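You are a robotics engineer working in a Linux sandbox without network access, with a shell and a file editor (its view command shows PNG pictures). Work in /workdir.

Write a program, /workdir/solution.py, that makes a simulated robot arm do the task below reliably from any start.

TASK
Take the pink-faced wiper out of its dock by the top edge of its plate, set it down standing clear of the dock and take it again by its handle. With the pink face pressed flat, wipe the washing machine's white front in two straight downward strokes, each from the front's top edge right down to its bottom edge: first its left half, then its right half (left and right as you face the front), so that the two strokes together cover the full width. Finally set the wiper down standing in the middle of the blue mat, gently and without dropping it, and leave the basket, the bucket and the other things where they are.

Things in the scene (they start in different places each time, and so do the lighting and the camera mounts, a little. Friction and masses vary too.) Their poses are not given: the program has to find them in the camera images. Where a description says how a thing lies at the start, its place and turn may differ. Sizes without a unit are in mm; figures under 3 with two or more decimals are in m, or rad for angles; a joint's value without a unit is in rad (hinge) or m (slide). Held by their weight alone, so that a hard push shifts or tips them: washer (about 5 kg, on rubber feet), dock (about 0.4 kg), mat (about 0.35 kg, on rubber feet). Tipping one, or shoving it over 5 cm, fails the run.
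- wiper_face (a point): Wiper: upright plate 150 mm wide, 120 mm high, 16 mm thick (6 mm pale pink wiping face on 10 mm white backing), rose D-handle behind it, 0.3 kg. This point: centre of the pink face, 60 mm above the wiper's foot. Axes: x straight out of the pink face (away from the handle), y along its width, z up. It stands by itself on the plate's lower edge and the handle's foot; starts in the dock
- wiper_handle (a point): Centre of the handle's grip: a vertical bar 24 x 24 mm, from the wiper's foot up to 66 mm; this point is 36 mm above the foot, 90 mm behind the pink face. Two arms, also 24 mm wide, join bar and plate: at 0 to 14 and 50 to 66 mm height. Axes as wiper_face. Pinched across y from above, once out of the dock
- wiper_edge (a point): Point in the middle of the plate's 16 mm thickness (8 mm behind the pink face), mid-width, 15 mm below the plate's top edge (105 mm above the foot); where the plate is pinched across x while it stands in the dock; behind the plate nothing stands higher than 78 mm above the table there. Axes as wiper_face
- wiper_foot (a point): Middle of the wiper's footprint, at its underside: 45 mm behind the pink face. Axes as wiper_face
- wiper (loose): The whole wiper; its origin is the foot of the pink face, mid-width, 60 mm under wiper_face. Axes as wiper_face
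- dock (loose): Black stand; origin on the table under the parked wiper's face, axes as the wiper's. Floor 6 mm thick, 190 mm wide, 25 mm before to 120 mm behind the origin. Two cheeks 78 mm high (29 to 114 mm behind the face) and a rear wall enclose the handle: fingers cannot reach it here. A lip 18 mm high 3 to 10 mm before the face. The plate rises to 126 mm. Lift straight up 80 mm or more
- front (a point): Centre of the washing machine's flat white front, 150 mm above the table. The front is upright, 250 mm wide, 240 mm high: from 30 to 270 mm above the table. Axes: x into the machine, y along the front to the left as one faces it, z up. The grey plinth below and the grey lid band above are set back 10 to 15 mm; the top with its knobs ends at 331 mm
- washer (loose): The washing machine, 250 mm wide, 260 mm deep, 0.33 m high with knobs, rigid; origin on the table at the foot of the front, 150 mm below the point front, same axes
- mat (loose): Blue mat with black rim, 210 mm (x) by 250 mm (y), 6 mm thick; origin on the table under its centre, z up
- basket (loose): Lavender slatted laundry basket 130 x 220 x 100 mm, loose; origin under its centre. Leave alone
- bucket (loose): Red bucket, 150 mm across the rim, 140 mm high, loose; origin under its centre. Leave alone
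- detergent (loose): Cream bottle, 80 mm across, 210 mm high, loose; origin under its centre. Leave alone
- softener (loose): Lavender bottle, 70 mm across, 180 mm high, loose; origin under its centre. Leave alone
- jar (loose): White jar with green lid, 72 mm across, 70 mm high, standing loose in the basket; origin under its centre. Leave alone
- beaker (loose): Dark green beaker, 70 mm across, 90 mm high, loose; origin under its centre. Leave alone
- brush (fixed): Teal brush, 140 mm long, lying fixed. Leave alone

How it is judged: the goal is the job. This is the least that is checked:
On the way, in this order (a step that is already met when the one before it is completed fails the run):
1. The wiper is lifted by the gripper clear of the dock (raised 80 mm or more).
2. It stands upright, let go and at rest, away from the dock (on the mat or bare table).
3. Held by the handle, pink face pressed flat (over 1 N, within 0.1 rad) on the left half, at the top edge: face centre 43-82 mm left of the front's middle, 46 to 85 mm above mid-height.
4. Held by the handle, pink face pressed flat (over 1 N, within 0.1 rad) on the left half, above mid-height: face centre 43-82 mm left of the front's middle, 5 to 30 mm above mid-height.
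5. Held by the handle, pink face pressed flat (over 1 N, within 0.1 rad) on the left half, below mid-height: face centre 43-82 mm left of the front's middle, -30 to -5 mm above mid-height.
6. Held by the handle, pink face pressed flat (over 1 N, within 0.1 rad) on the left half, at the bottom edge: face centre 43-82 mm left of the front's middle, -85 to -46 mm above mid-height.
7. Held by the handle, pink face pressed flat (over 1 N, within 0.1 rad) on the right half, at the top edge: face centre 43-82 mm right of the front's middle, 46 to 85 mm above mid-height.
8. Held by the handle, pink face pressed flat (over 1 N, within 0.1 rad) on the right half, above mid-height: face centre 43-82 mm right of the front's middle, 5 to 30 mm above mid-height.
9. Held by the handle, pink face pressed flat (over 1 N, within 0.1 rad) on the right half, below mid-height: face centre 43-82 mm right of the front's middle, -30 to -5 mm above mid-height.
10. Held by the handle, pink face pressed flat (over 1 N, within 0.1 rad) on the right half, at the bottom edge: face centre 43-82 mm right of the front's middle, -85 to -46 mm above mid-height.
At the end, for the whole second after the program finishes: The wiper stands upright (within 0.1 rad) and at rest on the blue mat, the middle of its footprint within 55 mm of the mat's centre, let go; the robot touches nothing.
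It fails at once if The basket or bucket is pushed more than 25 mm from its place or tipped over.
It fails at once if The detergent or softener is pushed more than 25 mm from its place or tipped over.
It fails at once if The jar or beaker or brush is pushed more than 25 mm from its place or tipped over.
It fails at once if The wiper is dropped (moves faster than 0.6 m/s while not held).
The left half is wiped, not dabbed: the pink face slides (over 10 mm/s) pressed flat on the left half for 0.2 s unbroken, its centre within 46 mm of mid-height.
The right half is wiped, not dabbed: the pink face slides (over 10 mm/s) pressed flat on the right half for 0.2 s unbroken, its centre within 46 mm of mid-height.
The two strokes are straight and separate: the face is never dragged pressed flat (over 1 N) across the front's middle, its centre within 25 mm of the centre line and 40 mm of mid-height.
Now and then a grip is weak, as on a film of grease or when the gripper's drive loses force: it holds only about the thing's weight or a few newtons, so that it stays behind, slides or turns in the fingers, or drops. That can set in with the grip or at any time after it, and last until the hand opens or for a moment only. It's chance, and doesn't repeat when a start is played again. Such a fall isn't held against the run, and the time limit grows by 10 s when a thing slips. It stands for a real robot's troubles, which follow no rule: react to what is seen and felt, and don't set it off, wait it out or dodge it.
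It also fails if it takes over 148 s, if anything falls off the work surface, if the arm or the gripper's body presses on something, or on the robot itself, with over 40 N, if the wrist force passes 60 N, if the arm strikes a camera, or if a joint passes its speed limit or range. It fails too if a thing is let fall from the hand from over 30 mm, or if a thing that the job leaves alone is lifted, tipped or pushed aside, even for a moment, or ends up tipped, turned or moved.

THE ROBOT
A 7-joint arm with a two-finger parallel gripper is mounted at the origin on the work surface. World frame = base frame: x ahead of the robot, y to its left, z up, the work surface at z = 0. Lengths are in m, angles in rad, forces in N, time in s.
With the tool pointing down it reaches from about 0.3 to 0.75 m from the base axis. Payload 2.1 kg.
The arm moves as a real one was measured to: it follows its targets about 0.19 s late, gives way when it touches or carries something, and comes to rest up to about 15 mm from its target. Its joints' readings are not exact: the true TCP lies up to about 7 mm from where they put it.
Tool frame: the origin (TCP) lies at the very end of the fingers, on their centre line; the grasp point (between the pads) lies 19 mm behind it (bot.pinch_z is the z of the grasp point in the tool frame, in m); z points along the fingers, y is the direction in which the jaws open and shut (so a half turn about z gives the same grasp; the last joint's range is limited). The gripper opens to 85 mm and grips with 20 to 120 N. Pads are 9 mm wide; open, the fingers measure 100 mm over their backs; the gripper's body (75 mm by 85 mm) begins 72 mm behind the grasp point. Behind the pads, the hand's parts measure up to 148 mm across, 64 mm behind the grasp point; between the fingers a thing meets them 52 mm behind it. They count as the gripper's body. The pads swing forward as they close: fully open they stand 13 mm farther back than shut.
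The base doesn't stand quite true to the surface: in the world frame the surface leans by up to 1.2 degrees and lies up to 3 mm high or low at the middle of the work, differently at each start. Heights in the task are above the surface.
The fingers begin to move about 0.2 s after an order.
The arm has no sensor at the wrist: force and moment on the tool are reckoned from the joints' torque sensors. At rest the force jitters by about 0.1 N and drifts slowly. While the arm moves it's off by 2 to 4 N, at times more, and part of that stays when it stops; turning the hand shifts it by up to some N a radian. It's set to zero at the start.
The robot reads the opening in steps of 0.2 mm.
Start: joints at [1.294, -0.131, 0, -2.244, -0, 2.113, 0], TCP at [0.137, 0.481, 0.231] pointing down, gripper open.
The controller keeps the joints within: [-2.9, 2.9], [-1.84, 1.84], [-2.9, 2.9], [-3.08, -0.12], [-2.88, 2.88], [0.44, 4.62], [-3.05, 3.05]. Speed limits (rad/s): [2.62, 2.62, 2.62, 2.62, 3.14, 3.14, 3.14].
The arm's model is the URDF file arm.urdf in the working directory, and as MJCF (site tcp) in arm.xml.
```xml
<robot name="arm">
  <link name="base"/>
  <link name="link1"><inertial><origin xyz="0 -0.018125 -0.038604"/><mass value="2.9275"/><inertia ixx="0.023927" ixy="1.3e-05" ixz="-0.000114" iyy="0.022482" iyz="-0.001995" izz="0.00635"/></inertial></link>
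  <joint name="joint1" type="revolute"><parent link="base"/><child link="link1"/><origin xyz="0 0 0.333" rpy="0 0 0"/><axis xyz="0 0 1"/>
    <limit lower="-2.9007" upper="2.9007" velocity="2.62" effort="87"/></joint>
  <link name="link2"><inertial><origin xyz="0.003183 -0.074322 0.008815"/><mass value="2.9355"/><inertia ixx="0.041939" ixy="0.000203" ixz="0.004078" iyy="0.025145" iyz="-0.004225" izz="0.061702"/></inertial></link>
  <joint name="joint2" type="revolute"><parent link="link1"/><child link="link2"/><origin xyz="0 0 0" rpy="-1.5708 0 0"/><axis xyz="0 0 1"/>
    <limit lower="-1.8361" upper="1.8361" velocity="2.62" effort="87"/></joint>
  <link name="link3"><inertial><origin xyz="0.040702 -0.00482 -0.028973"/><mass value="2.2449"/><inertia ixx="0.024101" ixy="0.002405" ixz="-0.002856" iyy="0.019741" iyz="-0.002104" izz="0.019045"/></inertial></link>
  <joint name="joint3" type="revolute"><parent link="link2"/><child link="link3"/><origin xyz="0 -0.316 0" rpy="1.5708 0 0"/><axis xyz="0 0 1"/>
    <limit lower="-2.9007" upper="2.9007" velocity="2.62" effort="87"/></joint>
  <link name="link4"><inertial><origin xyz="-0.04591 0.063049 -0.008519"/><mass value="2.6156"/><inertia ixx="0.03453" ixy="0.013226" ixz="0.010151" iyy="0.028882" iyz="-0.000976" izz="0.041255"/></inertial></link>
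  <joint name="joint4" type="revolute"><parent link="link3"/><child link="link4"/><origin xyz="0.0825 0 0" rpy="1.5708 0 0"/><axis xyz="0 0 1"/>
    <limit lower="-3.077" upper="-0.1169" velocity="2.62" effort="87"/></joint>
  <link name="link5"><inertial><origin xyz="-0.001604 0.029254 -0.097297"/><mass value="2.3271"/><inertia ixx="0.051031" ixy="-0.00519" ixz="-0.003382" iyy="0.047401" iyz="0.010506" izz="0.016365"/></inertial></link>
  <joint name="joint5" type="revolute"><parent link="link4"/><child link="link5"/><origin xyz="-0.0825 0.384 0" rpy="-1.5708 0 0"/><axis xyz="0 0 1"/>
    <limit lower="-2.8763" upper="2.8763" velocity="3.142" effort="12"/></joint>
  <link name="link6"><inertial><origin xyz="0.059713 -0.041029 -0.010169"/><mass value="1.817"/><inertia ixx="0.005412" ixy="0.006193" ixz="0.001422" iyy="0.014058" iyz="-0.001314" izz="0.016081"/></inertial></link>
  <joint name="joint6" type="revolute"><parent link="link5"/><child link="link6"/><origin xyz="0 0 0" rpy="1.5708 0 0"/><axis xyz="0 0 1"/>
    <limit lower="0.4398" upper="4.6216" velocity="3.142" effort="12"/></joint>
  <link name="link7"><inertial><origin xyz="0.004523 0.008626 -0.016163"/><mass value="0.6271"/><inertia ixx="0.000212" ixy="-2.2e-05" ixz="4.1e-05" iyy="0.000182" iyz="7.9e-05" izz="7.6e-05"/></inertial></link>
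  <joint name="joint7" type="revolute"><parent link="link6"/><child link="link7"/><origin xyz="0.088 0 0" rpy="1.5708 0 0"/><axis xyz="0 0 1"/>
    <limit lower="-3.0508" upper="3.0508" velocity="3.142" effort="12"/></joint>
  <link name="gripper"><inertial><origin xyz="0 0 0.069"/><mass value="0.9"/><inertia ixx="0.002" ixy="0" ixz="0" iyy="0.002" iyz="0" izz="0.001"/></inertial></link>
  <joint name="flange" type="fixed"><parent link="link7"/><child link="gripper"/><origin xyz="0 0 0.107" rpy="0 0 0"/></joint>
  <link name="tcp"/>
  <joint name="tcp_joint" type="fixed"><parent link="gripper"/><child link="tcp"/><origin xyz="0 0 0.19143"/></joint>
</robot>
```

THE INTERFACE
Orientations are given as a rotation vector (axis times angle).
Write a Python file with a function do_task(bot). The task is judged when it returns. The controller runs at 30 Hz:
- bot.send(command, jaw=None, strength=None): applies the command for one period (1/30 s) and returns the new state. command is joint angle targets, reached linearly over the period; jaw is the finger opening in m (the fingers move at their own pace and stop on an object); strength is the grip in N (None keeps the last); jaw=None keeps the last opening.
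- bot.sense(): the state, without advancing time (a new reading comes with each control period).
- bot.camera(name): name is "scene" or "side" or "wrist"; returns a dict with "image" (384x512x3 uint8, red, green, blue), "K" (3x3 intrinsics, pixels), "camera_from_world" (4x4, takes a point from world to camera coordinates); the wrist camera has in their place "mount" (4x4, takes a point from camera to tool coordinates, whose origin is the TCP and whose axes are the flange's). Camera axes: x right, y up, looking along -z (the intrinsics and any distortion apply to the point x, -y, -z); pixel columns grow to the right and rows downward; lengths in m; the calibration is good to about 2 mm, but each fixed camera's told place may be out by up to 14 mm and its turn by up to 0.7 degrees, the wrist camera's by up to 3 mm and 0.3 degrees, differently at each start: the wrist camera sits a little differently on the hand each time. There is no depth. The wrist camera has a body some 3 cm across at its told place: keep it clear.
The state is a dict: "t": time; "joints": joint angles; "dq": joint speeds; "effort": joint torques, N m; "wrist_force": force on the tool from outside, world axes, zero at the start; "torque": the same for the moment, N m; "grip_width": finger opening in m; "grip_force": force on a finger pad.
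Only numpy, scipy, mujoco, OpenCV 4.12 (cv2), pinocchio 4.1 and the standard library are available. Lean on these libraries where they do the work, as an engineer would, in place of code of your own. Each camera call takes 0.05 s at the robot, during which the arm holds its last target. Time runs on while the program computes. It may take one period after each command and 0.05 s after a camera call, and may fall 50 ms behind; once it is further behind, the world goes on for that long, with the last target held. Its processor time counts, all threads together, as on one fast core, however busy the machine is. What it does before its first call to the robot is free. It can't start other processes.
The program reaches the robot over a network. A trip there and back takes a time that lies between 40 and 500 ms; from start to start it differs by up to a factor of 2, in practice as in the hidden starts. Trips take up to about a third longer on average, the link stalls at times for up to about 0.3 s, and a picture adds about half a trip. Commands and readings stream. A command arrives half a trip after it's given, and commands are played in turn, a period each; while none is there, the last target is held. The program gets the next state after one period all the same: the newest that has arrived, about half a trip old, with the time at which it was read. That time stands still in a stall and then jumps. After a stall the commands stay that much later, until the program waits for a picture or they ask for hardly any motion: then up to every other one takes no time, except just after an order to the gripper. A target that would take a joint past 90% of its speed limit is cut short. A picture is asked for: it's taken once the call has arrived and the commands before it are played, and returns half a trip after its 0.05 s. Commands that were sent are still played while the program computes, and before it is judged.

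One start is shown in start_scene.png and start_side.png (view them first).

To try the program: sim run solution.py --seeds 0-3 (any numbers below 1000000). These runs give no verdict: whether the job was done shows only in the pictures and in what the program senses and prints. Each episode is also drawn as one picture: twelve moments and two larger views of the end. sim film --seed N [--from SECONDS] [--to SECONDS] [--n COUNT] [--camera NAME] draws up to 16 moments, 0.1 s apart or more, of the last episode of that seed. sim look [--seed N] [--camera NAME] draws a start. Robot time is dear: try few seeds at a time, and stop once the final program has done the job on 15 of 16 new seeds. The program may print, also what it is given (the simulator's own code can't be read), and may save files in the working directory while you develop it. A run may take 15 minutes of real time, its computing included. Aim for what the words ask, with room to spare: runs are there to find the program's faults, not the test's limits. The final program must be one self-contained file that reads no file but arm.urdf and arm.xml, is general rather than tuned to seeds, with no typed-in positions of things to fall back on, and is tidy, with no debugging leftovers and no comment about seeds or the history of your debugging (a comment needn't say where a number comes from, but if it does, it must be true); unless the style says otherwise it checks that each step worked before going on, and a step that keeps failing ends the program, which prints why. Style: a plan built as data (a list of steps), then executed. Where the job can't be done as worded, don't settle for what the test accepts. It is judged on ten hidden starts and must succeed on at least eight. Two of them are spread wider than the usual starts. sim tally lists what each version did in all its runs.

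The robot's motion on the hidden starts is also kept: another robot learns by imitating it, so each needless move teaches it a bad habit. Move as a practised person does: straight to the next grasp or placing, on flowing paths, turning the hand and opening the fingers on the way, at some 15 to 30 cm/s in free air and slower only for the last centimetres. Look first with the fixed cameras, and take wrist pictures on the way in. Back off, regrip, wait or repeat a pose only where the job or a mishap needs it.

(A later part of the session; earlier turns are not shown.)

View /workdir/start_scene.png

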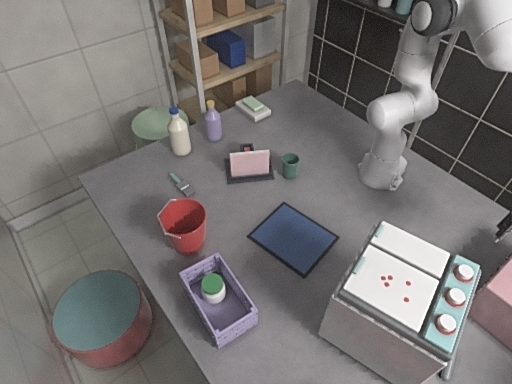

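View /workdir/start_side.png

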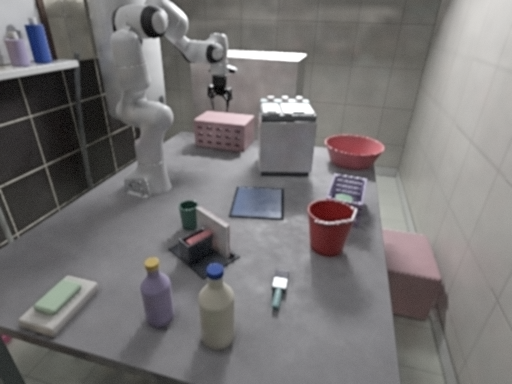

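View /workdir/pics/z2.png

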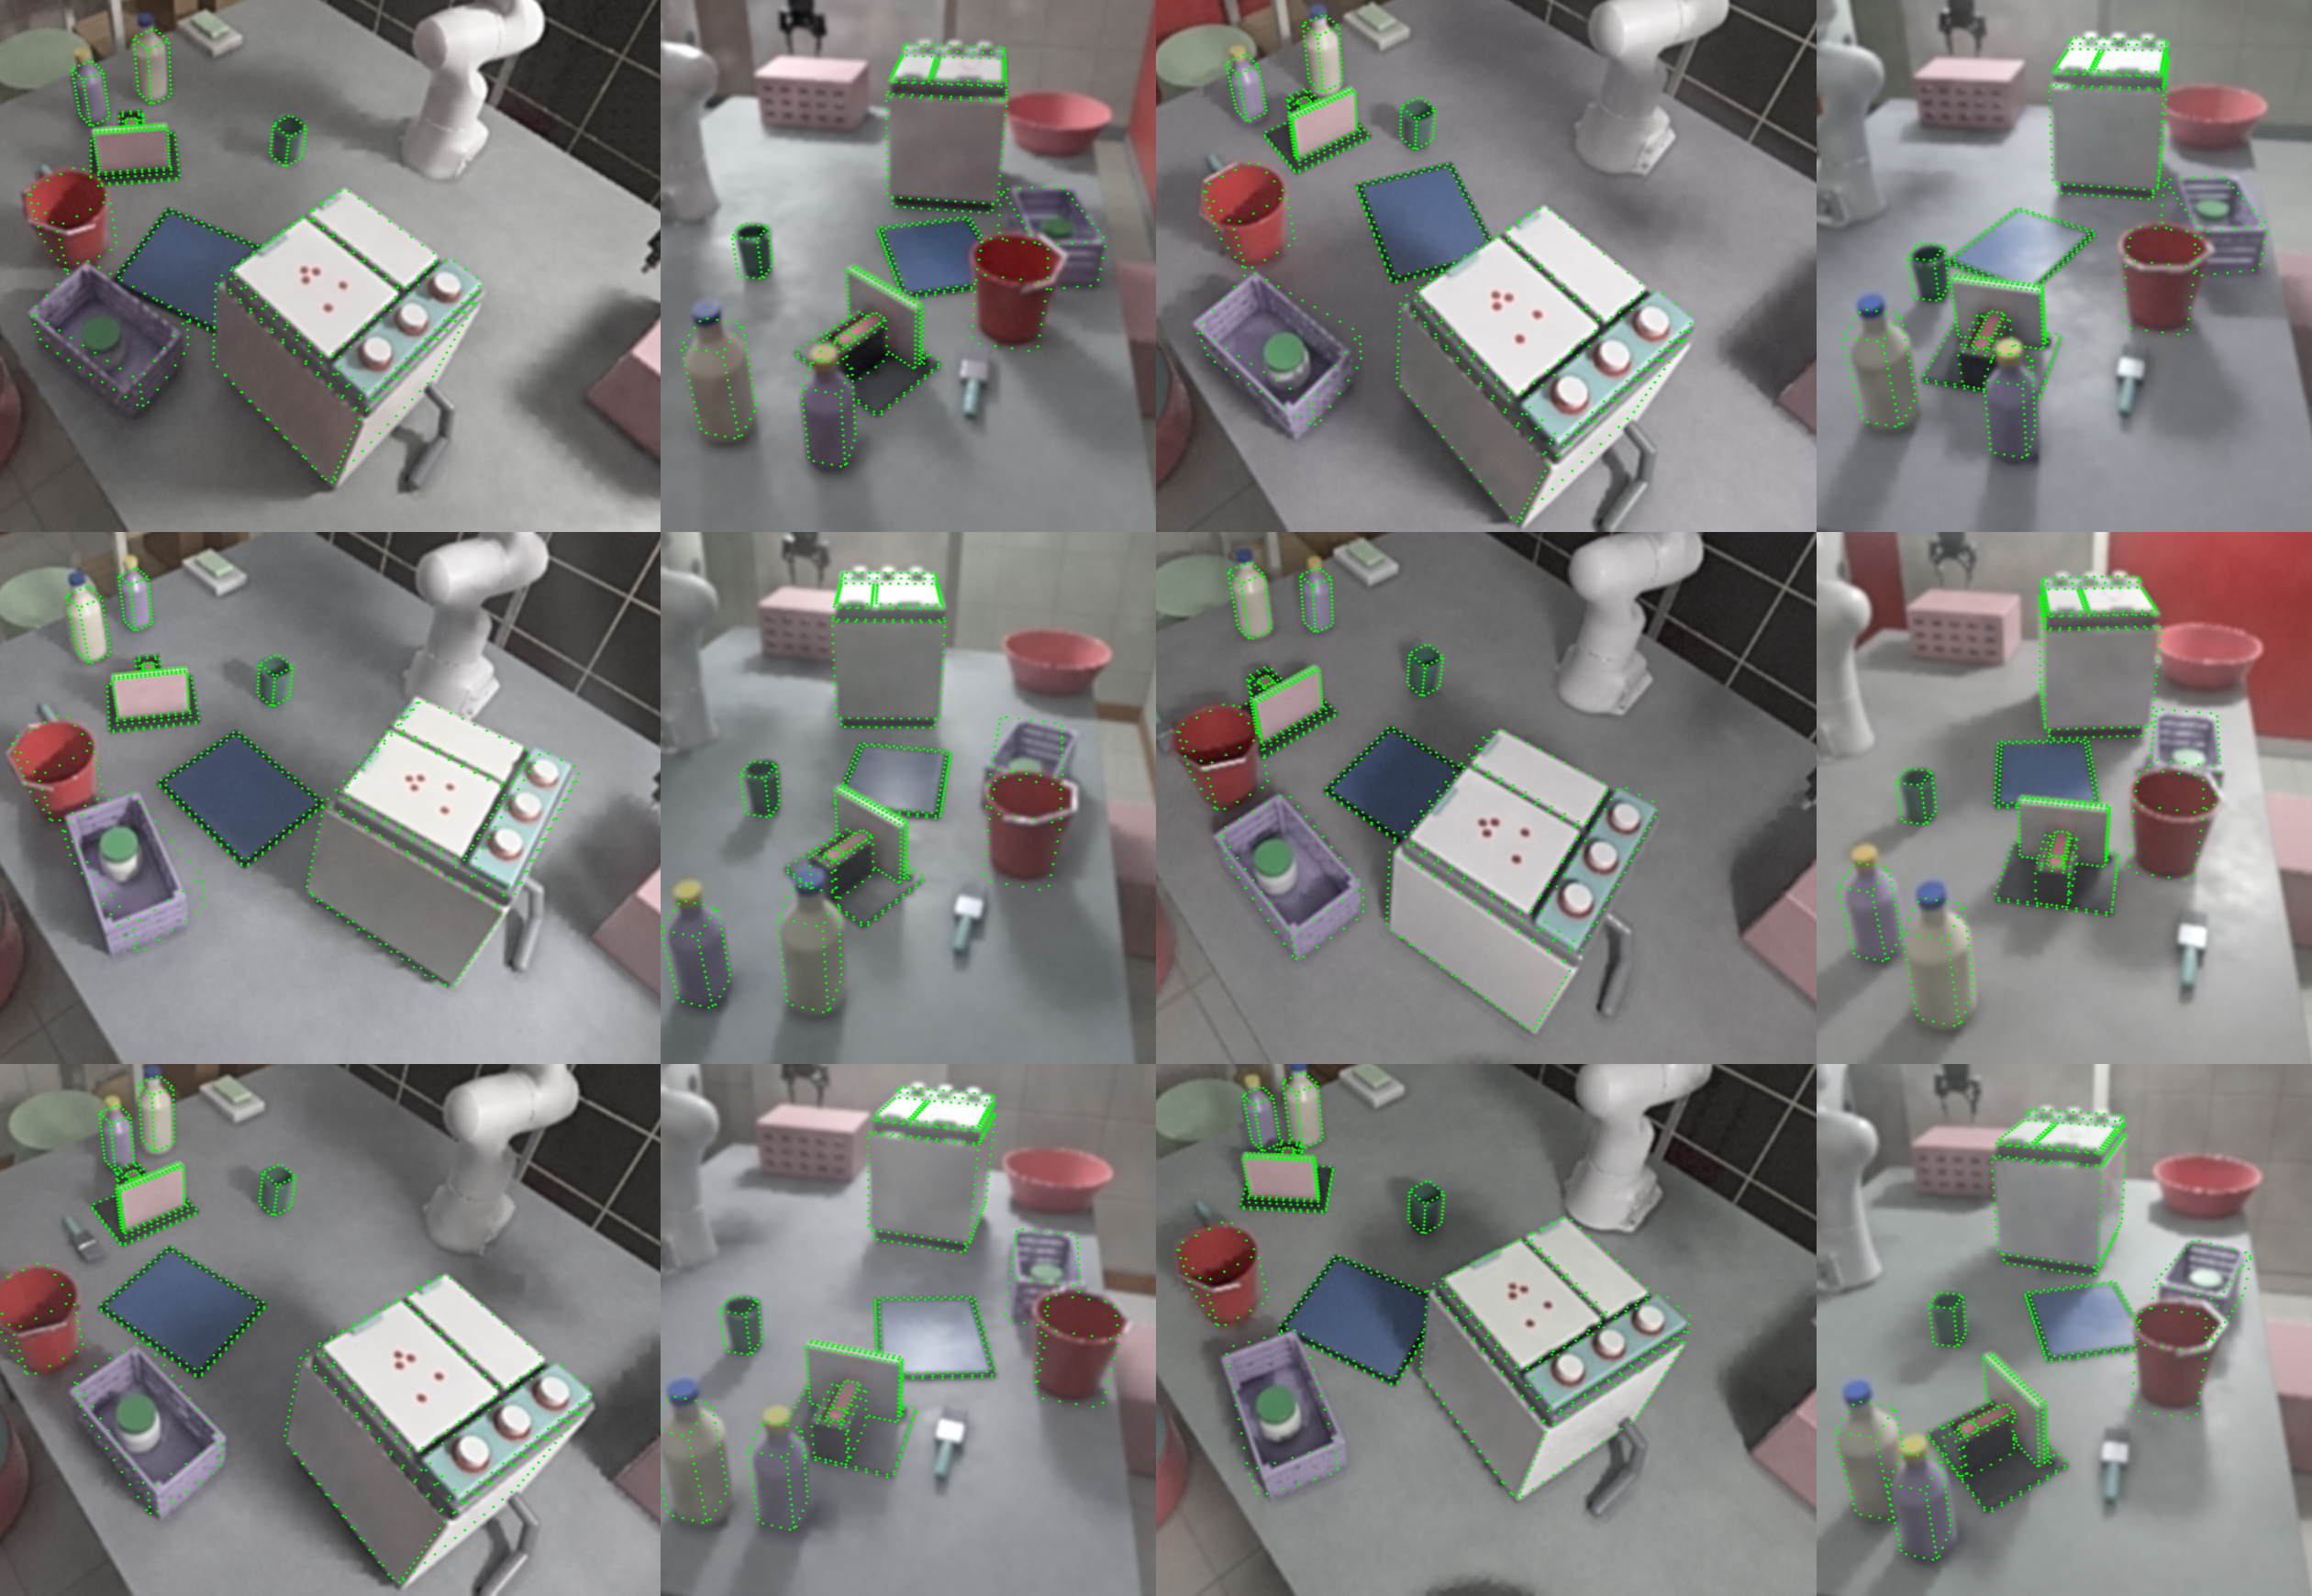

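```bash
cd /workdir; python3 - <<'E'
s=open('dev/p1_vision.py').read()
s=s.replace("TABLE, BLACK, GREY, WHITE, PINK, ROSE, RED, BLUE, TEAL, GREEN, LILAC, CREAM, HAND = range(13)","TABLE, BLACK, GREY, WHITE, LID, PINK, ROSE, RED, BLUE, TEAL, GREEN, LILAC, CREAM, HAND = range(14)")
s=s.replace("COLOURS = {PINK:","COLOURS = {LID: ((-.025, .04), (-.045, .025), (1.5, 9)),\n           PINK:")
s=s.replace("(WHITE, 20, 192, 38","(LID, 20, 192, 38").replace("(WHITE, 20, 192, -116","(LID, 20, 192, -116")
s=s.replace('''            kept.append((score, T))
''','''            kept.append((score, T))
        if len(kept) == rivals:
            break
''').replace("in kept[:rivals] if","in kept if")
open('dev/p1_vision.py','w').write(s)
s=open('dev/p0_head.py').read()
s=s.replace("return np.r_[A[:3, 3] - B[:3, 3], Rotation.from_matrix(A[:3, :3] @ B[:3, :3].T).as_rotvec()]","return np.concatenate([A[:3, 3] - B[:3, 3], pinocchio.log3(A[:3, :3] @ B[:3, :3].T)])")
s=s.replace("from scipy.spatial.transform import Rotation\n","").replace("import numpy as np\n","import numpy as np\nimport pinocchio\n")
s=s.replace("cv2.Rodrigues(np.array(rotvec, float))[0]","pinocchio.exp3(np.array(rotvec, float))")
open('dev/p0_head.py','w').write(s)
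E
OPENBLAS_NUM_THREADS=1 python3 dev/t1.py
cat > dev/cal.py <<'E'
import sys; sys.path.insert(0,'dev')
from t1 import *
import ex1
log,pics=pickle.load(open('data/ex1.pkl','rb'))
obs=[]
for s in range(12):
    d=pickle.load(open(f'data/s{s}.pkl','rb')); views={n:View(d[n]) for n in('scene','side')}; w=World(views)
    for n,v in views.items(): obs.append([v,w.camera(n,v,w.x),w.things(w.x)[WASHER],{},1 if n=='scene' else .3])
    if s==3: W3=w.things(w.x)[WASHER]
for i in (2,3,5,6,7):
    p,R,_=ex1.fk(pics[i][2]['joints']); T=np.eye(4);T[:3,:3]=R;T[:3,3]=p; v=View(pics[i][1],T); oth={hand_outline(.085):T}
    P=edge_vote(v,v.pose,{WASHER:np.eye(4)},W3,twists((.02,.002),(.02,.002),(.012,.004),0,0,(.04,.02)),oth)
    obs.append([v,v.pose,P,oth,6])
print()
B=np.stack([WASHER.lo,WASHER.hi],-1).reshape(6,6)*1000; paints=WASHER.paint; B0=B.copy()
for it in range(6):
    body=Body(np.c_[paints,B],step=20); H=np.eye(36)/3**2; H[:6,:6]=np.eye(6)*1e4; g=H@(B0-B).ravel(); qs=[]
    for o in obs:
        v,cam,P,oth,wt=o
        q,P=rigid_fit(v,cam,{body:np.eye(4)},P,np.repeat([.01,.01],3),(3,2),oth); o[2]=P; qs.append(q)
        pl=seen_from(cam,{**oth,body:P}); e=Edges(v,body,pl,2.5); off,f=e.nearest()
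        Jp=np.stack([e.moved(pl[body]@pose(1e-5*k[:3],1e-5*k[3:]))/1e-5 for k in np.eye(6)],1); Jb=np.zeros((len(off),36))
        for b in range(6):
            on=np.stack([np.abs(e.points-body.lo[b])<1e-9,np.abs(e.points-body.hi[b])<1e-9],-1); m=(on.sum((1,2))==2)&((e.points>body.lo[b]-1e-9)&(e.points<body.hi[b]+1e-9)).all(1)
            for k in range(6): Jb[:,b*6+k]=m*on[:,k//2,k%2]*Jp[:,k//2]/1000
        W=f*wt/(1+(off/1.2)**2)**2
        A=Jp.T@(W[:,None]*Jp)+np.eye(6)*1e4; C=Jb.T@(W[:,None]*Jp)
        H+=Jb.T@(W[:,None]*Jb)-C@np.linalg.solve(A,C.T); g+=Jb.T@(W*off)-C@np.linalg.solve(A,Jp.T@(W*off))
    B=B+np.linalg.solve(H,g).reshape(6,6); print(np.mean(qs[:24:2]),np.mean(qs[1:24:2]),np.array(qs[24:]))
print(B.round(1)); print(np.sqrt(np.diag(np.linalg.inv(H))).reshape(6,6).round(1))
ims=[draw(v,seen_from(cam,{**oth,body:P})) for v,cam,P,oth,wt in obs[24:28]]
cv2.imwrite('pics/z.png',np.vstack([np.hstack(ims[:2]),np.hstack(ims[2:])]))
for o in obs[24:]: print(difference(o[2],W3))
E
python3 dev/cal.py
```

View /workdir/pics/z.png

```text
0.7 | 0.83 | 0.72 | 0 1.07 [-0.001  0.002  0.015  0.625  0.219  1.927  0.589 -0.119  2.827  0.427 -0.299  1.1  ] [ 1.355  0.509  8.069 -4.765  4.003 -0.986 -0.369  0.588  0.441  1.595 -4.532  1.795] [0.675 0.812 0.861 0.675] 5
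0.64 | 0.93 | 0.62 | 1 0.86 [ 0.001  0.017  0.     0.416  0.151  1.457  0.521 -0.029  2.925  0.407 -0.378  1.424] [ 1.566  0.544 -3.862 -0.357 -0.795  0.426 -2.046 -0.545 -1.051 -3.098 -1.7    2.496] [0.598 0.938 0.711 0.605] 5
0.57 | 0.88 | 0.68 | 2 0.74 [-0.     0.02  -0.013  0.397  0.26   1.507  0.433 -0.04   2.923  0.605 -0.262  0.782] [ 6.16  -0.133  5.574 -6.237  0.123  4.582 -6.867  1.569 -3.224 -4.05   3.635  5.813] [0.62  0.903 0.645 0.69 ] 5
0.65 | 0.87 | 0.77 | 3 0.98 [-0.001  0.005 -0.014  0.519  0.152  1.748  0.572 -0.054  0.565  0.436 -0.275  0.868] [ 3.363  3.482  3.965 -1.847  3.509 -0.555 -3.166 -3.47   4.003  4.038  1.484  4.88 ] [0.688 0.843 0.817 0.694] 5
0.64 | 0.85 | 0.58 | 4 0.72 [ 0.    -0.002  0.01   0.618  0.139  1.502  0.604 -0.13   2.676  0.391 -0.277  0.889] [ 1.93  -0.271 -0.151  2.69  -2.985  2.268 -2.623  0.03  -0.243 -2.741  0.119  1.575] [0.584 0.869 0.905 0.621] 5
0.64 | 0.93 | 0.76 | 5 0.86 [ 0.     0.016 -0.003  0.479  0.272  1.604  0.485  0.047  0.4    0.566 -0.408  0.76 ] [-1.589  2.227 -1.27   1.994  1.376 -0.012  1.959 -2.561 -1.507 -6.653 -1.356 -3.449] [0.578 0.879 0.892 0.665] 5
0.63 | 0.82 | 0.65 | 6 0.91 [ 0.001  0.004  0.     0.582  0.111  1.641  0.605 -0.071  0.427  0.561 -0.352  1.038] [-0.851  3.516 -3.134 -0.662  0.112 -6.7    1.431 -4.268 -2.816 -1.231 -2.557  3.89 ] [0.652 0.769 0.7   0.655] 5
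0.62 | 0.84 | 0.67 | 7 0.78 [ 0.     0.012 -0.015  0.564  0.142  1.566  0.425 -0.1    2.768  0.459 -0.38   1.524] [ 1.833  1.184  2.844 -1.336 -0.304  6.367 -2.583 -0.419 -3.161 -5.665  4.72  -3.16 ] [0.619 0.8   0.695 0.624] 5
0.69 | 0.82 | 0.6 | 8 0.85 [-0.    -0.001  0.001  0.459  0.145  1.844  0.524 -0.059  0.069  0.546 -0.327  1.07 ] [-0.757  2.038 -0.584 -0.082  4.959 -0.036  1.466 -2.024  1.367  2.744 -5.472 -2.439] [0.632 0.851 0.735 0.56 ] 5
0.66 | 0.82 | 0.63 | 9 0.91 [-0.001  0.006  0.012  0.571  0.144  1.839  0.479 -0.022  0.254  0.571 -0.287  1.605] [ 1.124  2.968  5.077 -1.85   2.949 -1.012 -0.358 -2.548  1.739  0.971 -3.833  1.181] [0.702 0.841 0.58  0.682] 5
0.58 | 0.87 | 0.66 | 10 0.81 [ 0.     0.013  0.003  0.513  0.187  1.533  0.606 -0.156  0.279  0.524 -0.384  1.531] [ 1.81   2.471  2.156 -1.177  2.459  2.484 -1.754 -2.014 -4.076 -6.603 -3.631 -0.47 ] [0.594 0.822 0.675 0.639] 5
0.67 | 0.89 | 0.69 | 11 0.81 [ 0.001 -0.002 -0.007  0.459  0.09   1.471  0.58  -0.095  0.419  0.535 -0.449  0.847] [ 1.211  2.459 -0.912 -0.228  0.732  2.868 -1.62  -2.754 -4.236 -2.995 -0.497 -1.103] [0.583 0.85  0.789 0.679] 5
0.7 | 0.83 | 0.72 | 0.64 | 0.93 | 0.62 | 0.57 | 0.88 | 0.68 | 0.65 | 0.87 | 0.77 | 0.64 | 0.85 | 0.58 | 0.64 | 0.93 | 0.76 | 0.63 | 0.82 | 0.65 | 0.62 | 0.84 | 0.67 | 0.69 | 0.82 | 0.6 | 0.66 | 0.82 | 0.63 | 0.58 | 0.87 | 0.66 | 0.67 | 0.89 | 0.69 | 
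0.6501537205731495 0.6711891391362249 [0.632 0.732 0.974 0.547 0.882]
0.7274911940530329 0.7091075064856626 [0.735 0.819 1.    0.558 0.844]
0.7807907251173857 0.7397965970631336 [0.838 0.859 1.    0.627 0.906]
0.8455550234845322 0.7477160301026639 [0.903 0.871 1.    0.673 0.806]
0.8748335591061589 0.7408071201252535 [0.899 0.929 1.    0.745 0.839]
0.89922370798223 0.7361207923976326 [0.931 0.929 1.    0.766 0.871]
[[   0.   260.  -125.   125.    30.   270. ]
 [   8.1  250.  -114.2  114.9    3.7   30. ]
 [  14.5  258.7 -123.7  123.5  268.9  291. ]
 [  15.3  188.1   37.6  116.1  304.2  304.9]
 [  15.4  188.1 -114.6   27.4  305.   305.1]
 [ 196.7  252.8 -119.7  119.6  305.8  309.4]]
[[0.  0.  0.  0.  0.  0. ]
 [0.8 3.  0.7 2.7 1.2 3. ]
 [0.5 0.3 0.5 0.3 0.9 1. ]
 [0.2 0.2 0.3 0.3 0.5 0.4]
 [0.2 0.2 0.3 0.3 0.4 0.4]
 [0.2 0.2 0.5 0.4 0.7 0.5]]
[ 0.017 -0.004  0.002 -0.006 -0.016  0.008]
[ 0.009 -0.008 -0.002 -0.013 -0.018  0.008]
[-0.    -0.001 -0.011  0.005 -0.004  0.021]
[ 0.005 -0.002 -0.007 -0.014 -0.016  0.018]
[ 0.008 -0.007  0.011 -0.004 -0.003  0.029]
```

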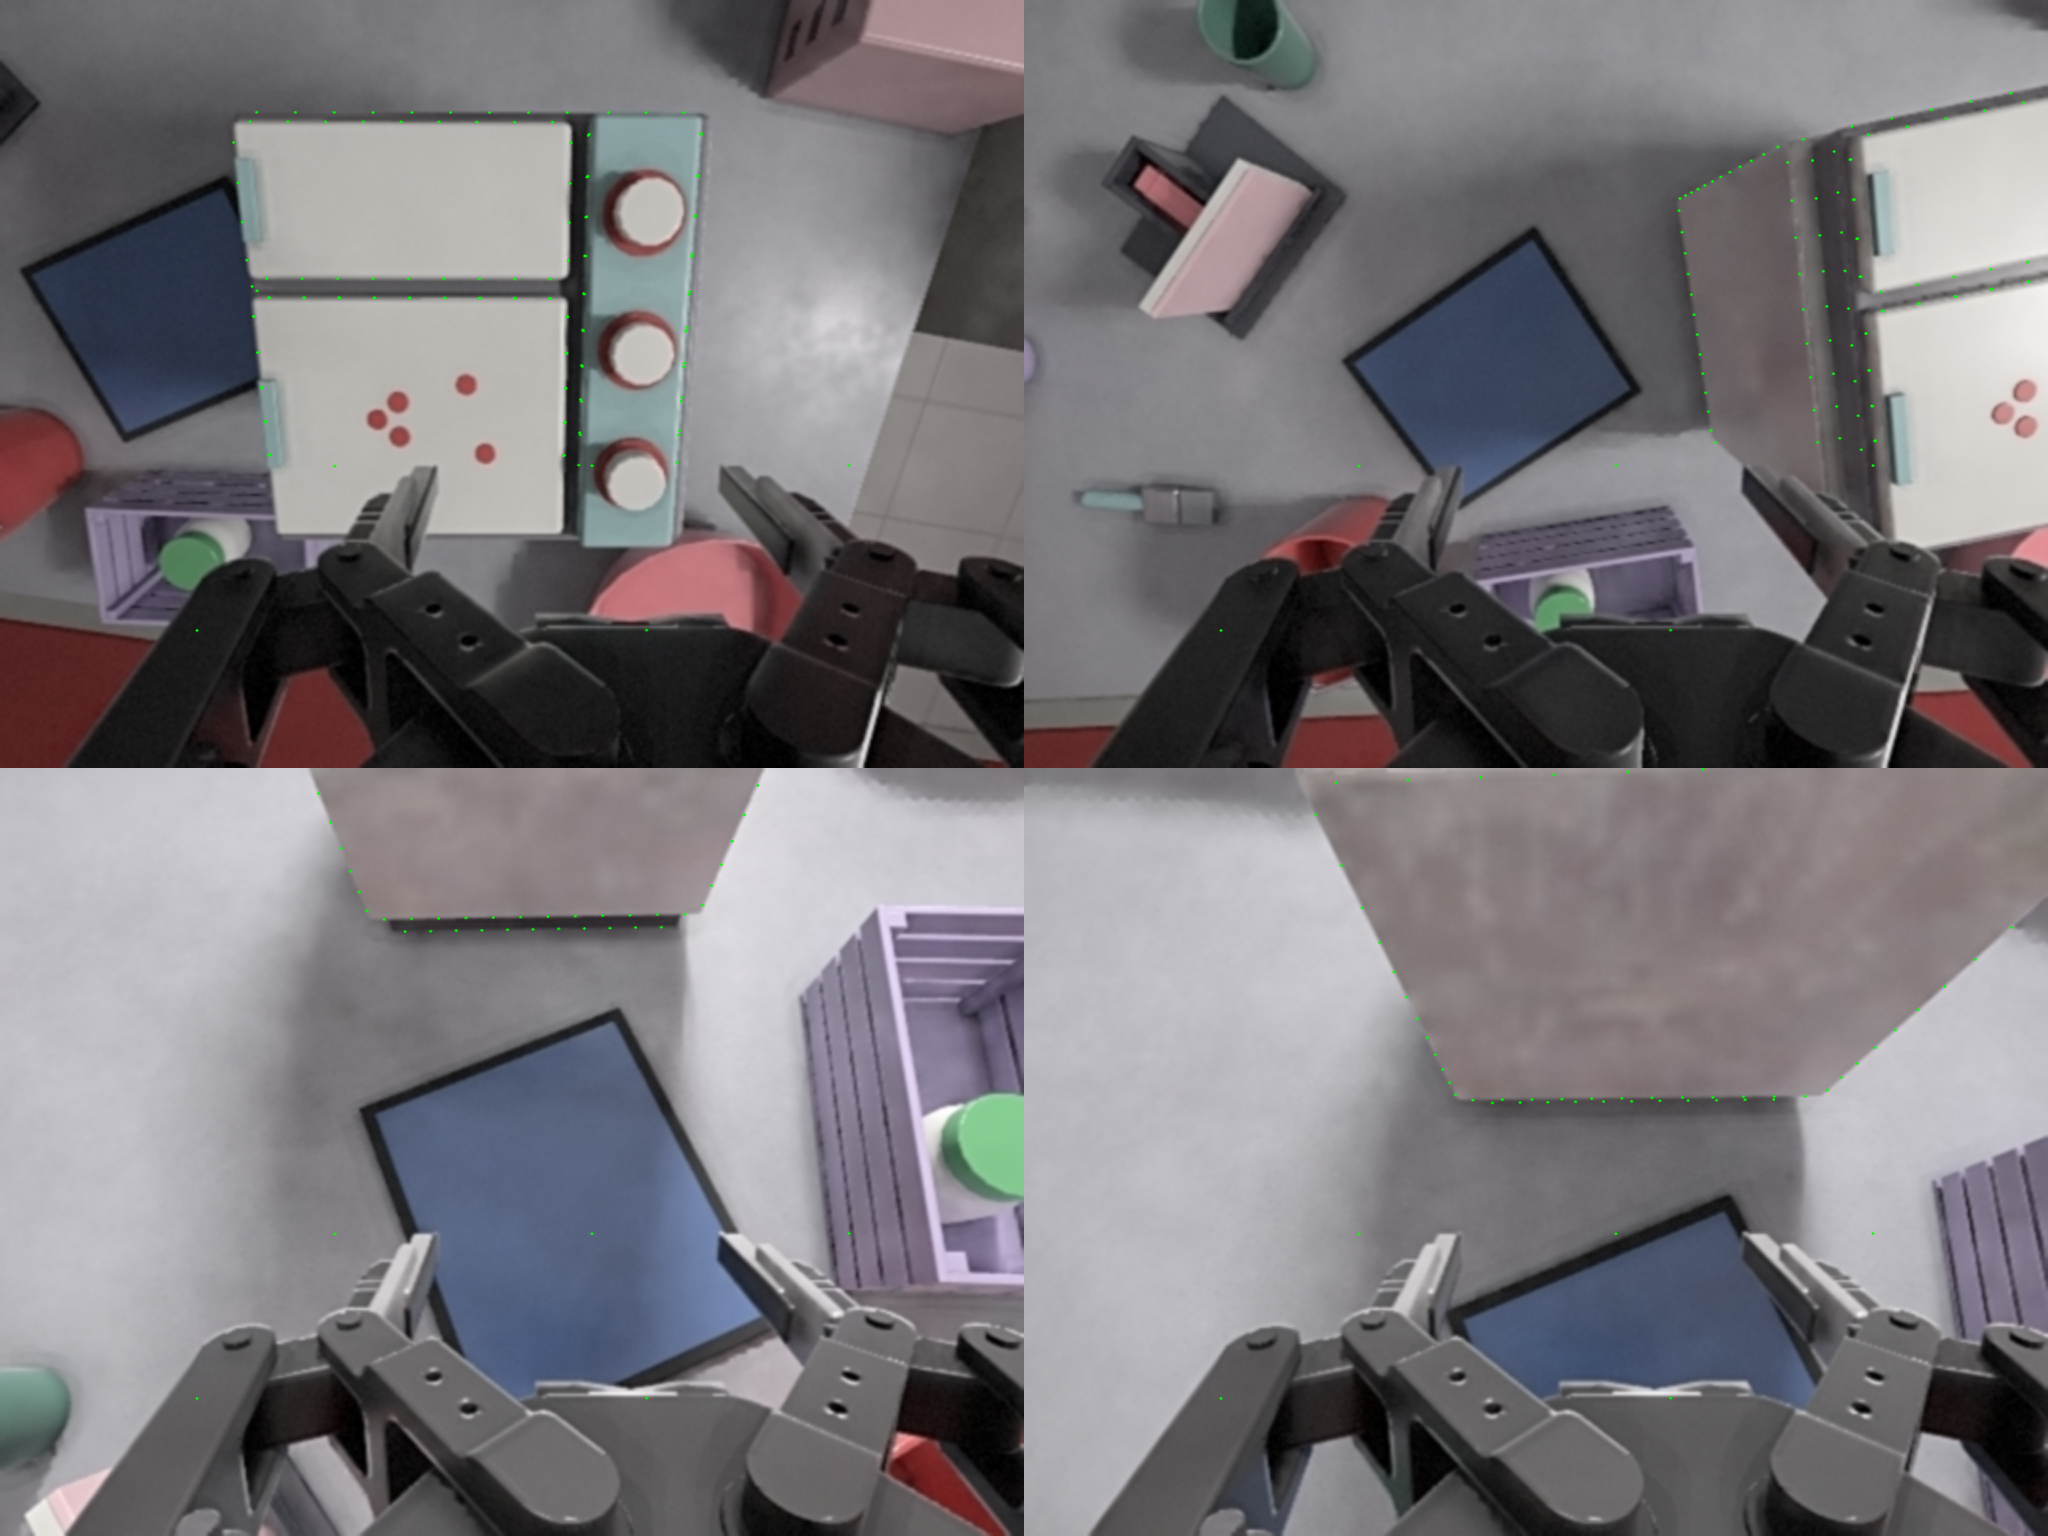

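```bash
cd /workdir; python3 - <<'E'
s=open('dev/p1_vision.py').read()
a=s.index("WASHER = Body(");b=s.index("MAT = Body")
s=s[:a]+'''WASHER = Body([(WHITE, 0, 260, -125, 125, 30, 270), (GREY, 10, 250, -115, 115, 0, 30),
               (GREY, 15, 258, -123, 123, 270, 294), (LID, 16, 188, 38, 116, 294, 305),
               (LID, 16, 188, -115, 27, 294, 305), (TEAL, 197, 253, -120, 120, 294, 310)],
              step=18)
'''+s[b:]
s=s.replace("-110, -44 - w / 4)]","-110, -65 - w / 4)]")
open('dev/p1_vision.py','w').write(s)
E
cat > dev/cal2.py <<'E'
import sys; sys.path.insert(0,'dev')
from t1 import *
import ex1
log,pics=pickle.load(open('data/ex1.pkl','rb'))
d=pickle.load(open(f'data/s3.pkl','rb')); w=World({n:View(d[n]) for n in('scene','side')}); th=w.things(w.x); print()
def und(c,k):
    return dict(c,image=cv2.undistort(c['image'],c['K'],np.array([k,0,0,0])))
for k in (-.04,-.02,0,.02):
  print('k',k)
  for i,bs in ((2,'W'),(3,'WMD'),(4,'MD'),(5,'WM'),(6,'W'),(7,'W')):
    p,R,_=ex1.fk(pics[i][2]['joints']); T=np.eye(4);T[:3,:3]=R;T[:3,3]=p; v=View(und(pics[i][1],k),T); oth={hand_outline(.085):T}
    for b in bs:
        body={'W':WASHER,'M':MAT,'D':DOCK}[b]; parts={body:np.eye(4)}
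        if b=='D': parts[WIPER]=DOCK_SEAT
        P=edge_vote(v,v.pose,parts,th[body],twists((.02,.002),(.02,.002),(.012,.004),0,0,(.04,.02)),oth)
        for r in range(2): q,P=rigid_fit(v,v.pose,parts,P,np.repeat([.01,.02],3),(3,2,2),oth)
        print(i,b,'%.2f'%q,(P[:3,3]*1e3).round(1),P[:2,2],'%.3f'%heading(P))
E
python3 dev/cal2.py
```

```text
0.76 | 0.86 | 0.77 | 
k -0.04
2 W 0.88 [534.8 146.3   6.7] [-0.03   0.006] 1.755
3 W 0.65 [527.6 141.9   7.2] [-0.04   0.027] 1.755
3 M 1.00 [582.4 -67.1   2.7] [-0.016  0.006] 0.580
3 D 0.68 [ 446.6 -287.3   19.3] [-0.036  0.04 ] 0.882
4 M 0.75 [566.7 -59.2   8.1] [-0.03  -0.005] 0.590
4 D 0.81 [ 438.2 -284.6   -0.3] [-0.022  0.013] 0.885
5 W 0.95 [518.8 148.9  -5.7] [-0.02  -0.014] 1.769
5 M 0.98 [576.  -65.   -4.2] [-0.015  0.001] 0.585
6 W 0.69 [524.2 148.4  -2.7] [-0.027  0.006] 1.767
7 W 0.84 [522.9 150.6   1.7] [-0.024  0.004] 1.779
k -0.02
2 W 0.88 [536.9 146.8   5.4] [-0.036  0.005] 1.755
3 W 0.57 [522.8 151.6   0.6] [-0.021  0.001] 1.761
3 M 0.99 [582.6 -67.    1.9] [-0.017  0.005] 0.580
3 D 0.84 [ 448.1 -286.7   13.6] [-0.042  0.031] 0.886
4 M 0.81 [568.7 -58.9   0.7] [-0.025  0.004] 0.592
4 D 0.81 [ 438.4 -284.7   -0.9] [-0.023  0.013] 0.885
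5 W 0.98 [518.6 149.6  -7.8] [-0.016 -0.012] 1.773
5 M 0.98 [575.9 -64.8  -4.9] [-0.015  0.001] 0.585
6 W 0.75 [523.9 148.9  -4.6] [-0.028  0.007] 1.766
7 W 0.89 [522.2 151.6  -0.6] [-0.023  0.005] 1.777
k 0
2 W 0.88 [537.8 148.2   3.5] [-0.037  0.001] 1.756
3 W 0.55 [523.7 150.8  -3.2] [-0.022  0.007] 1.758
3 M 0.98 [582.7 -66.9   1.3] [-0.017  0.005] 0.581
3 D 0.90 [ 449.1 -288.     5.5] [-0.045  0.026] 0.887
4 M 0.87 [570.5 -59.4  -5.2] [-0.016  0.012] 0.592
4 D 0.81 [ 438.4 -284.7   -1.3] [-0.023  0.013] 0.885
5 W 0.95 [518.2 150.5 -10.2] [-0.013 -0.012] 1.774
5 M 0.98 [575.9 -64.7  -5.3] [-0.015  0.001] 0.585
6 W 0.74 [523.6 149.6  -6.7] [-0.028  0.007] 1.766
7 W 0.87 [521.4 152.4  -2.9] [-0.028  0.009] 1.771
k 0.02
2 W 0.86 [539.4 148.4   2. ] [-0.041  0.   ] 1.757
3 W 0.76 [527.5 145.4  -7.4] [-0.028  0.006] 1.757
3 M 0.98 [582.8 -66.9   0.7] [-0.017  0.004] 0.581
3 D 0.85 [ 449.8 -288.8   -1.2] [-0.047  0.02 ] 0.891
4 M 0.82 [572.6 -59.2 -12. ] [-0.013  0.017] 0.589
4 D 0.81 [ 438.4 -284.7   -1.5] [-0.023  0.013] 0.885
5 W 0.98 [518.2 151.  -12. ] [-0.017 -0.011] 1.768
5 M 0.98 [575.8 -64.6  -5.7] [-0.015  0.001] 0.585
6 W 0.75 [523.5 150.2  -8.5] [-0.03   0.009] 1.765
7 W 0.95 [520.6 153.4  -5.3] [-0.026  0.007] 1.769
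```

```bash
cd /workdir; cat > dev/cal3.py <<'E'
import sys; sys.path.insert(0,'dev')
from t1 import *
import ex1
from scipy.optimize import least_squares
log,pics=pickle.load(open('data/ex1.pkl','rb'))
d=pickle.load(open(f'data/s3.pkl','rb')); w=World({n:View(d[n]) for n in('scene','side')}); th=w.things(w.x); print()
def FK(q):
    p,R,_=ex1.fk(q); T=np.eye(4);T[:3,:3]=R;T[:3,3]=p; return T
M=[]
for i,bs in ((2,'WM'),(3,'WMD'),(4,'MD'),(5,'WM'),(6,'WM'),(7,'WM'),(10,'WM')):
    T=FK(pics[i][2]['joints']); v=View(pics[i][1],T); oth={hand_outline(.085 if i<10 else .04):T}
    for b in bs:
        body={'W':WASHER,'M':MAT,'D':DOCK}[b]; parts={body:np.eye(4)}
        if b=='D': parts[WIPER]=DOCK_SEAT
        P=edge_vote(v,v.pose,parts,th[body],twists((.02,.002),(.02,.002),(.012,.004),0,0,(.04,.02)),oth)
        for r in range(2): q,P=rigid_fit(v,v.pose,parts,P,np.repeat([.01,.02],3),(3,2,2),oth)
        for pb,S in parts.items():
            e=Edges(v,pb,seen_from(v.pose,{**oth,**{k:P@s for k,s in parts.items()}}),2); o,f=e.nearest(); f&=np.abs(o)<1.3
            M.append((i,v,body,apply(S,e.points[f]),(e.pixels+o[:,None]*e.across)[f],e.across[f]))
def res(x,sig):
    th=w.things(x); out=[]
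    for i,v,body,P,U,N in M:
        cam=FK(pics[i][2]['joints']+x[18:25])@inverse(v.tool)@v.pose@pose(x[12:15],x[15:18])
        p=apply(inverse(cam)@th[body],P); n=p[:,:2]/p[:,2:]; r2=(n*n).sum(1,keepdims=True)
        u=n*(1+x[25]*r2+x[29]*r2*r2)*v.focal*(1+x[26])+v.centre+x[27:29]; out.append(((u-U)*N).sum(1))
    return np.r_[np.concatenate(out)/.5,(x-x0)/sig]
x0=np.r_[w.x[:12],np.zeros(18)]
for name,jo,k,f,c in (('mount',1e-7,1e-7,1e-7,1e-5),('joints',.005,1e-7,1e-7,1e-5),('j+k',.005,.1,1e-7,1e-5),('j+k+f',.005,.1,.02,1e-5),('all',.005,.1,.02,3),('k+f+c',1e-7,.1,.02,3)):
    sig=np.r_[.003,.02,.02,np.ones(9),[.002]*3,[.003]*3,[jo]*7,k,f,c,c,k/10]
    r=least_squares(res,x0,args=(sig,),loss='soft_l1',x_scale=np.minimum(sig,.01)); x=r.x
    print(name,'cost %.0f rms %.2f'%(r.cost,r.fun[:-30].std()*.5),'plane',x[:3]*1e3,'mount',x[12:18]*1e3,'\n   j',x[18:25]*1e3,x[25:],x[3:12])
E
python3 dev/cal3.py
```

```text
0.76 | 0.86 | 0.77 | 
mount cost 1191 rms 1.28 plane [-3.186 -2.05  -7.259] mount [ 0.235  3.888  3.742 16.797  4.158 28.138] 
   j [ 0.  0. -0.  0.  0.  0.  0.] [ 0. -0.  0. -0. -0.] [ 0.524  0.151  1.739  0.576 -0.062  0.559  0.437 -0.282  0.857]
joints cost 700 rms 0.84 plane [-10.015   4.056  -8.489] mount [-1.737  0.163  0.588  7.943  2.723  4.309] 
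   j [-0.019 32.464 -5.215 19.959 14.979 -3.967 13.091] [-0. -0. -0.  0. -0.] [ 0.525  0.154  1.738  0.576 -0.06   0.556  0.437 -0.282  0.858]
j+k cost 683 rms 0.82 plane [-8.997  3.159 -9.531] mount [-1.259  0.865  0.353  9.997  1.455  3.559] 
   j [-0.015 27.542 -4.95  16.767 13.93  -2.596 15.178] [ 0.022 -0.    -0.     0.    -0.029] [ 0.526  0.153  1.737  0.576 -0.061  0.556  0.437 -0.282  0.856]
j+k+f cost 674 rms 0.85 plane [ -6.153   1.548 -12.116] mount [-1.661  0.889  2.028 10.779  1.29   3.62 ] 
   j [-0.006 24.002 -5.155 16.747 13.576 -2.117 15.435] [ 0.028 -0.009 -0.     0.    -0.035] [ 0.526  0.152  1.737  0.576 -0.062  0.556  0.437 -0.283  0.856]
all cost 674 rms 0.84 plane [ -5.945   1.678 -12.198] mount [-1.954  0.851  1.47   9.74   0.85   3.361] 
   j [-0.007 24.601 -5.124 17.277 13.671 -2.284 15.62 ] [ 0.028 -0.009 -0.284  0.29  -0.035] [ 0.526  0.152  1.737  0.576 -0.062  0.555  0.437 -0.283  0.856]
k+f+c cost 987 rms 1.20 plane [-3.844 -1.256 -5.55 ] mount [ 2.073  4.467  3.845 24.186  2.674 29.256] 
   j [ 0.  0. -0.  0.  0.  0.  0.] [ 0.109 -0.014  1.288 -1.89  -0.118] [ 0.524  0.151  1.738  0.576 -0.063  0.56   0.437 -0.282  0.855]
```

```bash
cd /workdir; sed -i '/^for name,jo/,$d' dev/cal3.py; cat >> dev/cal3.py <<'E'
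ids=[2,3,4,5,6,7,10]
def res(x,sig,per=False):
    th=w.things(x); out=[]
    for i,v,body,P,U,N in M:
        e=x[17+6*ids.index(i):][:6]; cam=nudged(v.pose,e[:3],e[3:])
        p=apply(inverse(cam)@th[body],P); n=p[:,:2]/p[:,2:]; r2=(n*n).sum(1,keepdims=True)
        u=n*(1+x[12]*r2+x[16]*r2*r2)*v.focal*(1+x[13])+v.centre+x[14:16]; out.append(((u-U)*N).sum(1))
    if per: return out
    return np.r_[np.concatenate(out)/.5,(x-x0)/sig]
x0=np.r_[w.x[:12],np.zeros(5+42)]
for k,f in ((1e-7,1e-7),(.1,1e-7),(.1,.03)):
    sig=np.r_[.003,.02,.02,np.ones(9),k,f,1e-5,1e-5,k/3,np.tile([.005]*3+[.01]*3,7)]
    r=least_squares(res,x0,args=(sig,),loss='soft_l1',x_scale=np.minimum(sig,.01)); x=r.x
    print('cost %.0f'%r.cost,x[:17]); print(x[17:].reshape(-1,6)*1e3); print([(m[0],len(o),round(float(o.std()),2)) for m,o in zip(M,res(x,sig,True))])
for i in ids: print(i,pics[i][2]['joints'],pics[i][2]['dq'],pics[i][2]['effort'])
E
python3 dev/cal3.py
```

```text
0.76 | 0.86 | 0.77 | 
cost 384 [-0.002 -0.007 -0.029  0.522  0.152  1.761  0.578 -0.061  0.582  0.446 -0.285  0.884 -0.    -0.    -0.    -0.    -0.   ]
[[-10.308   8.644  -6.33  -11.854  11.399   4.682]
 [ -1.146  -4.25   -1.495  15.338   4.757   4.46 ]
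 [  3.477  -2.249   0.51    6.665 -10.481  -3.595]
 [  0.349   5.024   7.205  -5.357  -5.63   -3.443]
 [ -1.91    1.826   4.083   0.385   0.277  -3.827]
 [  2.01   -2.335  -0.051   5.952   7.369  -4.324]
 [  2.524  -2.401   0.283   5.618   6.507  -4.352]]
[(2, 123, 0.49), (2, 76, 0.41), (3, 68, 0.53), (3, 87, 0.49), (3, 61, 0.28), (3, 139, 0.59), (4, 73, 0.68), (4, 34, 0.44), (4, 133, 0.37), (5, 41, 0.53), (5, 49, 0.43), (6, 40, 0.27), (6, 15, 0.74), (7, 35, 0.25), (7, 24, 0.86), (10, 33, 0.36), (10, 24, 0.63)]
cost 382 [-0.002 -0.006 -0.029  0.522  0.152  1.761  0.578 -0.061  0.582  0.446 -0.285  0.883  0.002 -0.     0.     0.    -0.005]
[[-10.179   8.031  -6.09  -10.663  11.806   5.037]
 [ -1.109  -4.41   -1.707  15.674   4.713   4.203]
 [  3.796  -2.089   0.227   6.439  -9.769  -4.498]
 [  0.285   5.032   7.356  -5.546  -5.717  -3.402]
 [ -1.96    1.75    4.045   0.376   0.149  -3.668]
 [  1.949  -2.288   0.028   5.463   7.257  -4.027]
 [  2.451  -2.331   0.382   5.073   6.36   -4.126]]
[(2, 123, 0.49), (2, 76, 0.44), (3, 68, 0.51), (3, 87, 0.5), (3, 61, 0.3), (3, 139, 0.58), (4, 73, 0.65), (4, 34, 0.41), (4, 133, 0.36), (5, 41, 0.53), (5, 49, 0.43), (6, 40, 0.27), (6, 15, 0.73), (7, 35, 0.25), (7, 24, 0.86), (10, 33, 0.37), (10, 24, 0.63)]
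cost 373 [-0.001 -0.007 -0.028  0.522  0.151  1.763  0.578 -0.061  0.581  0.446 -0.285  0.882  0.004 -0.009  0.    -0.    -0.008]
[[-9.106  6.172 -6.85  -6.937 12.685  6.319]
 [-0.707 -5.041 -3.439 16.707  3.892  3.597]
 [ 4.641 -2.669 -1.208  5.983 -8.489 -6.133]
 [ 0.103  5.634  5.555 -6.318 -6.079 -3.32 ]
 [-1.718  2.05   3.977 -0.915  1.816 -3.481]
 [ 1.527 -2.005 -0.535  4.353  5.981 -3.876]
 [ 1.923 -1.89  -0.136  3.402  4.803 -4.26 ]]
[(2, 123, 0.49), (2, 76, 0.44), (3, 68, 0.49), (3, 87, 0.4), (3, 61, 0.3), (3, 139, 0.59), (4, 73, 0.63), (4, 34, 0.43), (4, 133, 0.36), (5, 41, 0.56), (5, 49, 0.44), (6, 40, 0.31), (6, 15, 0.72), (7, 35, 0.25), (7, 24, 0.86), (10, 33, 0.34), (10, 24, 0.63)]
2 [ 0.686  0.15  -0.116 -1.37   0.002  1.537  0.384] [ 0.     0.    -0.     0.     0.001 -0.001 -0.001] [  1.915 -36.662   2.638  24.795   2.167   1.711   0.263]
3 [ 0.141 -0.095 -0.132 -1.709 -0.006  1.598  0.023] [-0.     0.    -0.     0.    -0.001 -0.001 -0.   ] [ -0.184 -30.809   1.497  23.424   0.545   3.123  -0.387]
4 [-0.459 -0.089 -0.115 -2.189 -0.016  2.088  0.118] [-0.     0.     0.     0.    -0.     0.     0.001] [  0.018 -28.498   1.55   22.896   1.201   3.007   0.209]
5 [-0.416  0.337  0.042 -1.749  0.421  1.792  0.853] [ 0.001  0.    -0.     0.001  0.     0.001 -0.001] [  2.956 -41.603   2.597  24.068   2.919   0.459   0.241]
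6 [-0.246  0.072  0.055 -2.124  0.505  1.921  0.941] [-0.    -0.001  0.     0.    -0.     0.001 -0.001] [  1.707 -34.609   0.859  21.592   2.382   1.809   0.359]
7 [-0.186  0.267  0.021 -2.212  0.596  2.178  0.812] [-0.001 -0.    -0.    -0.     0.001  0.     0.001] [  1.989 -35.904   1.351  18.998   1.766   1.777  -0.328]
10 [-0.19   0.268 -0.007 -2.212  0.596  2.178  0.787] [ 0.     0.001 -0.    -0.001  0.     0.     0.001] [ -0.277 -35.989   0.272  19.938   0.912   1.432  -0.356]
```

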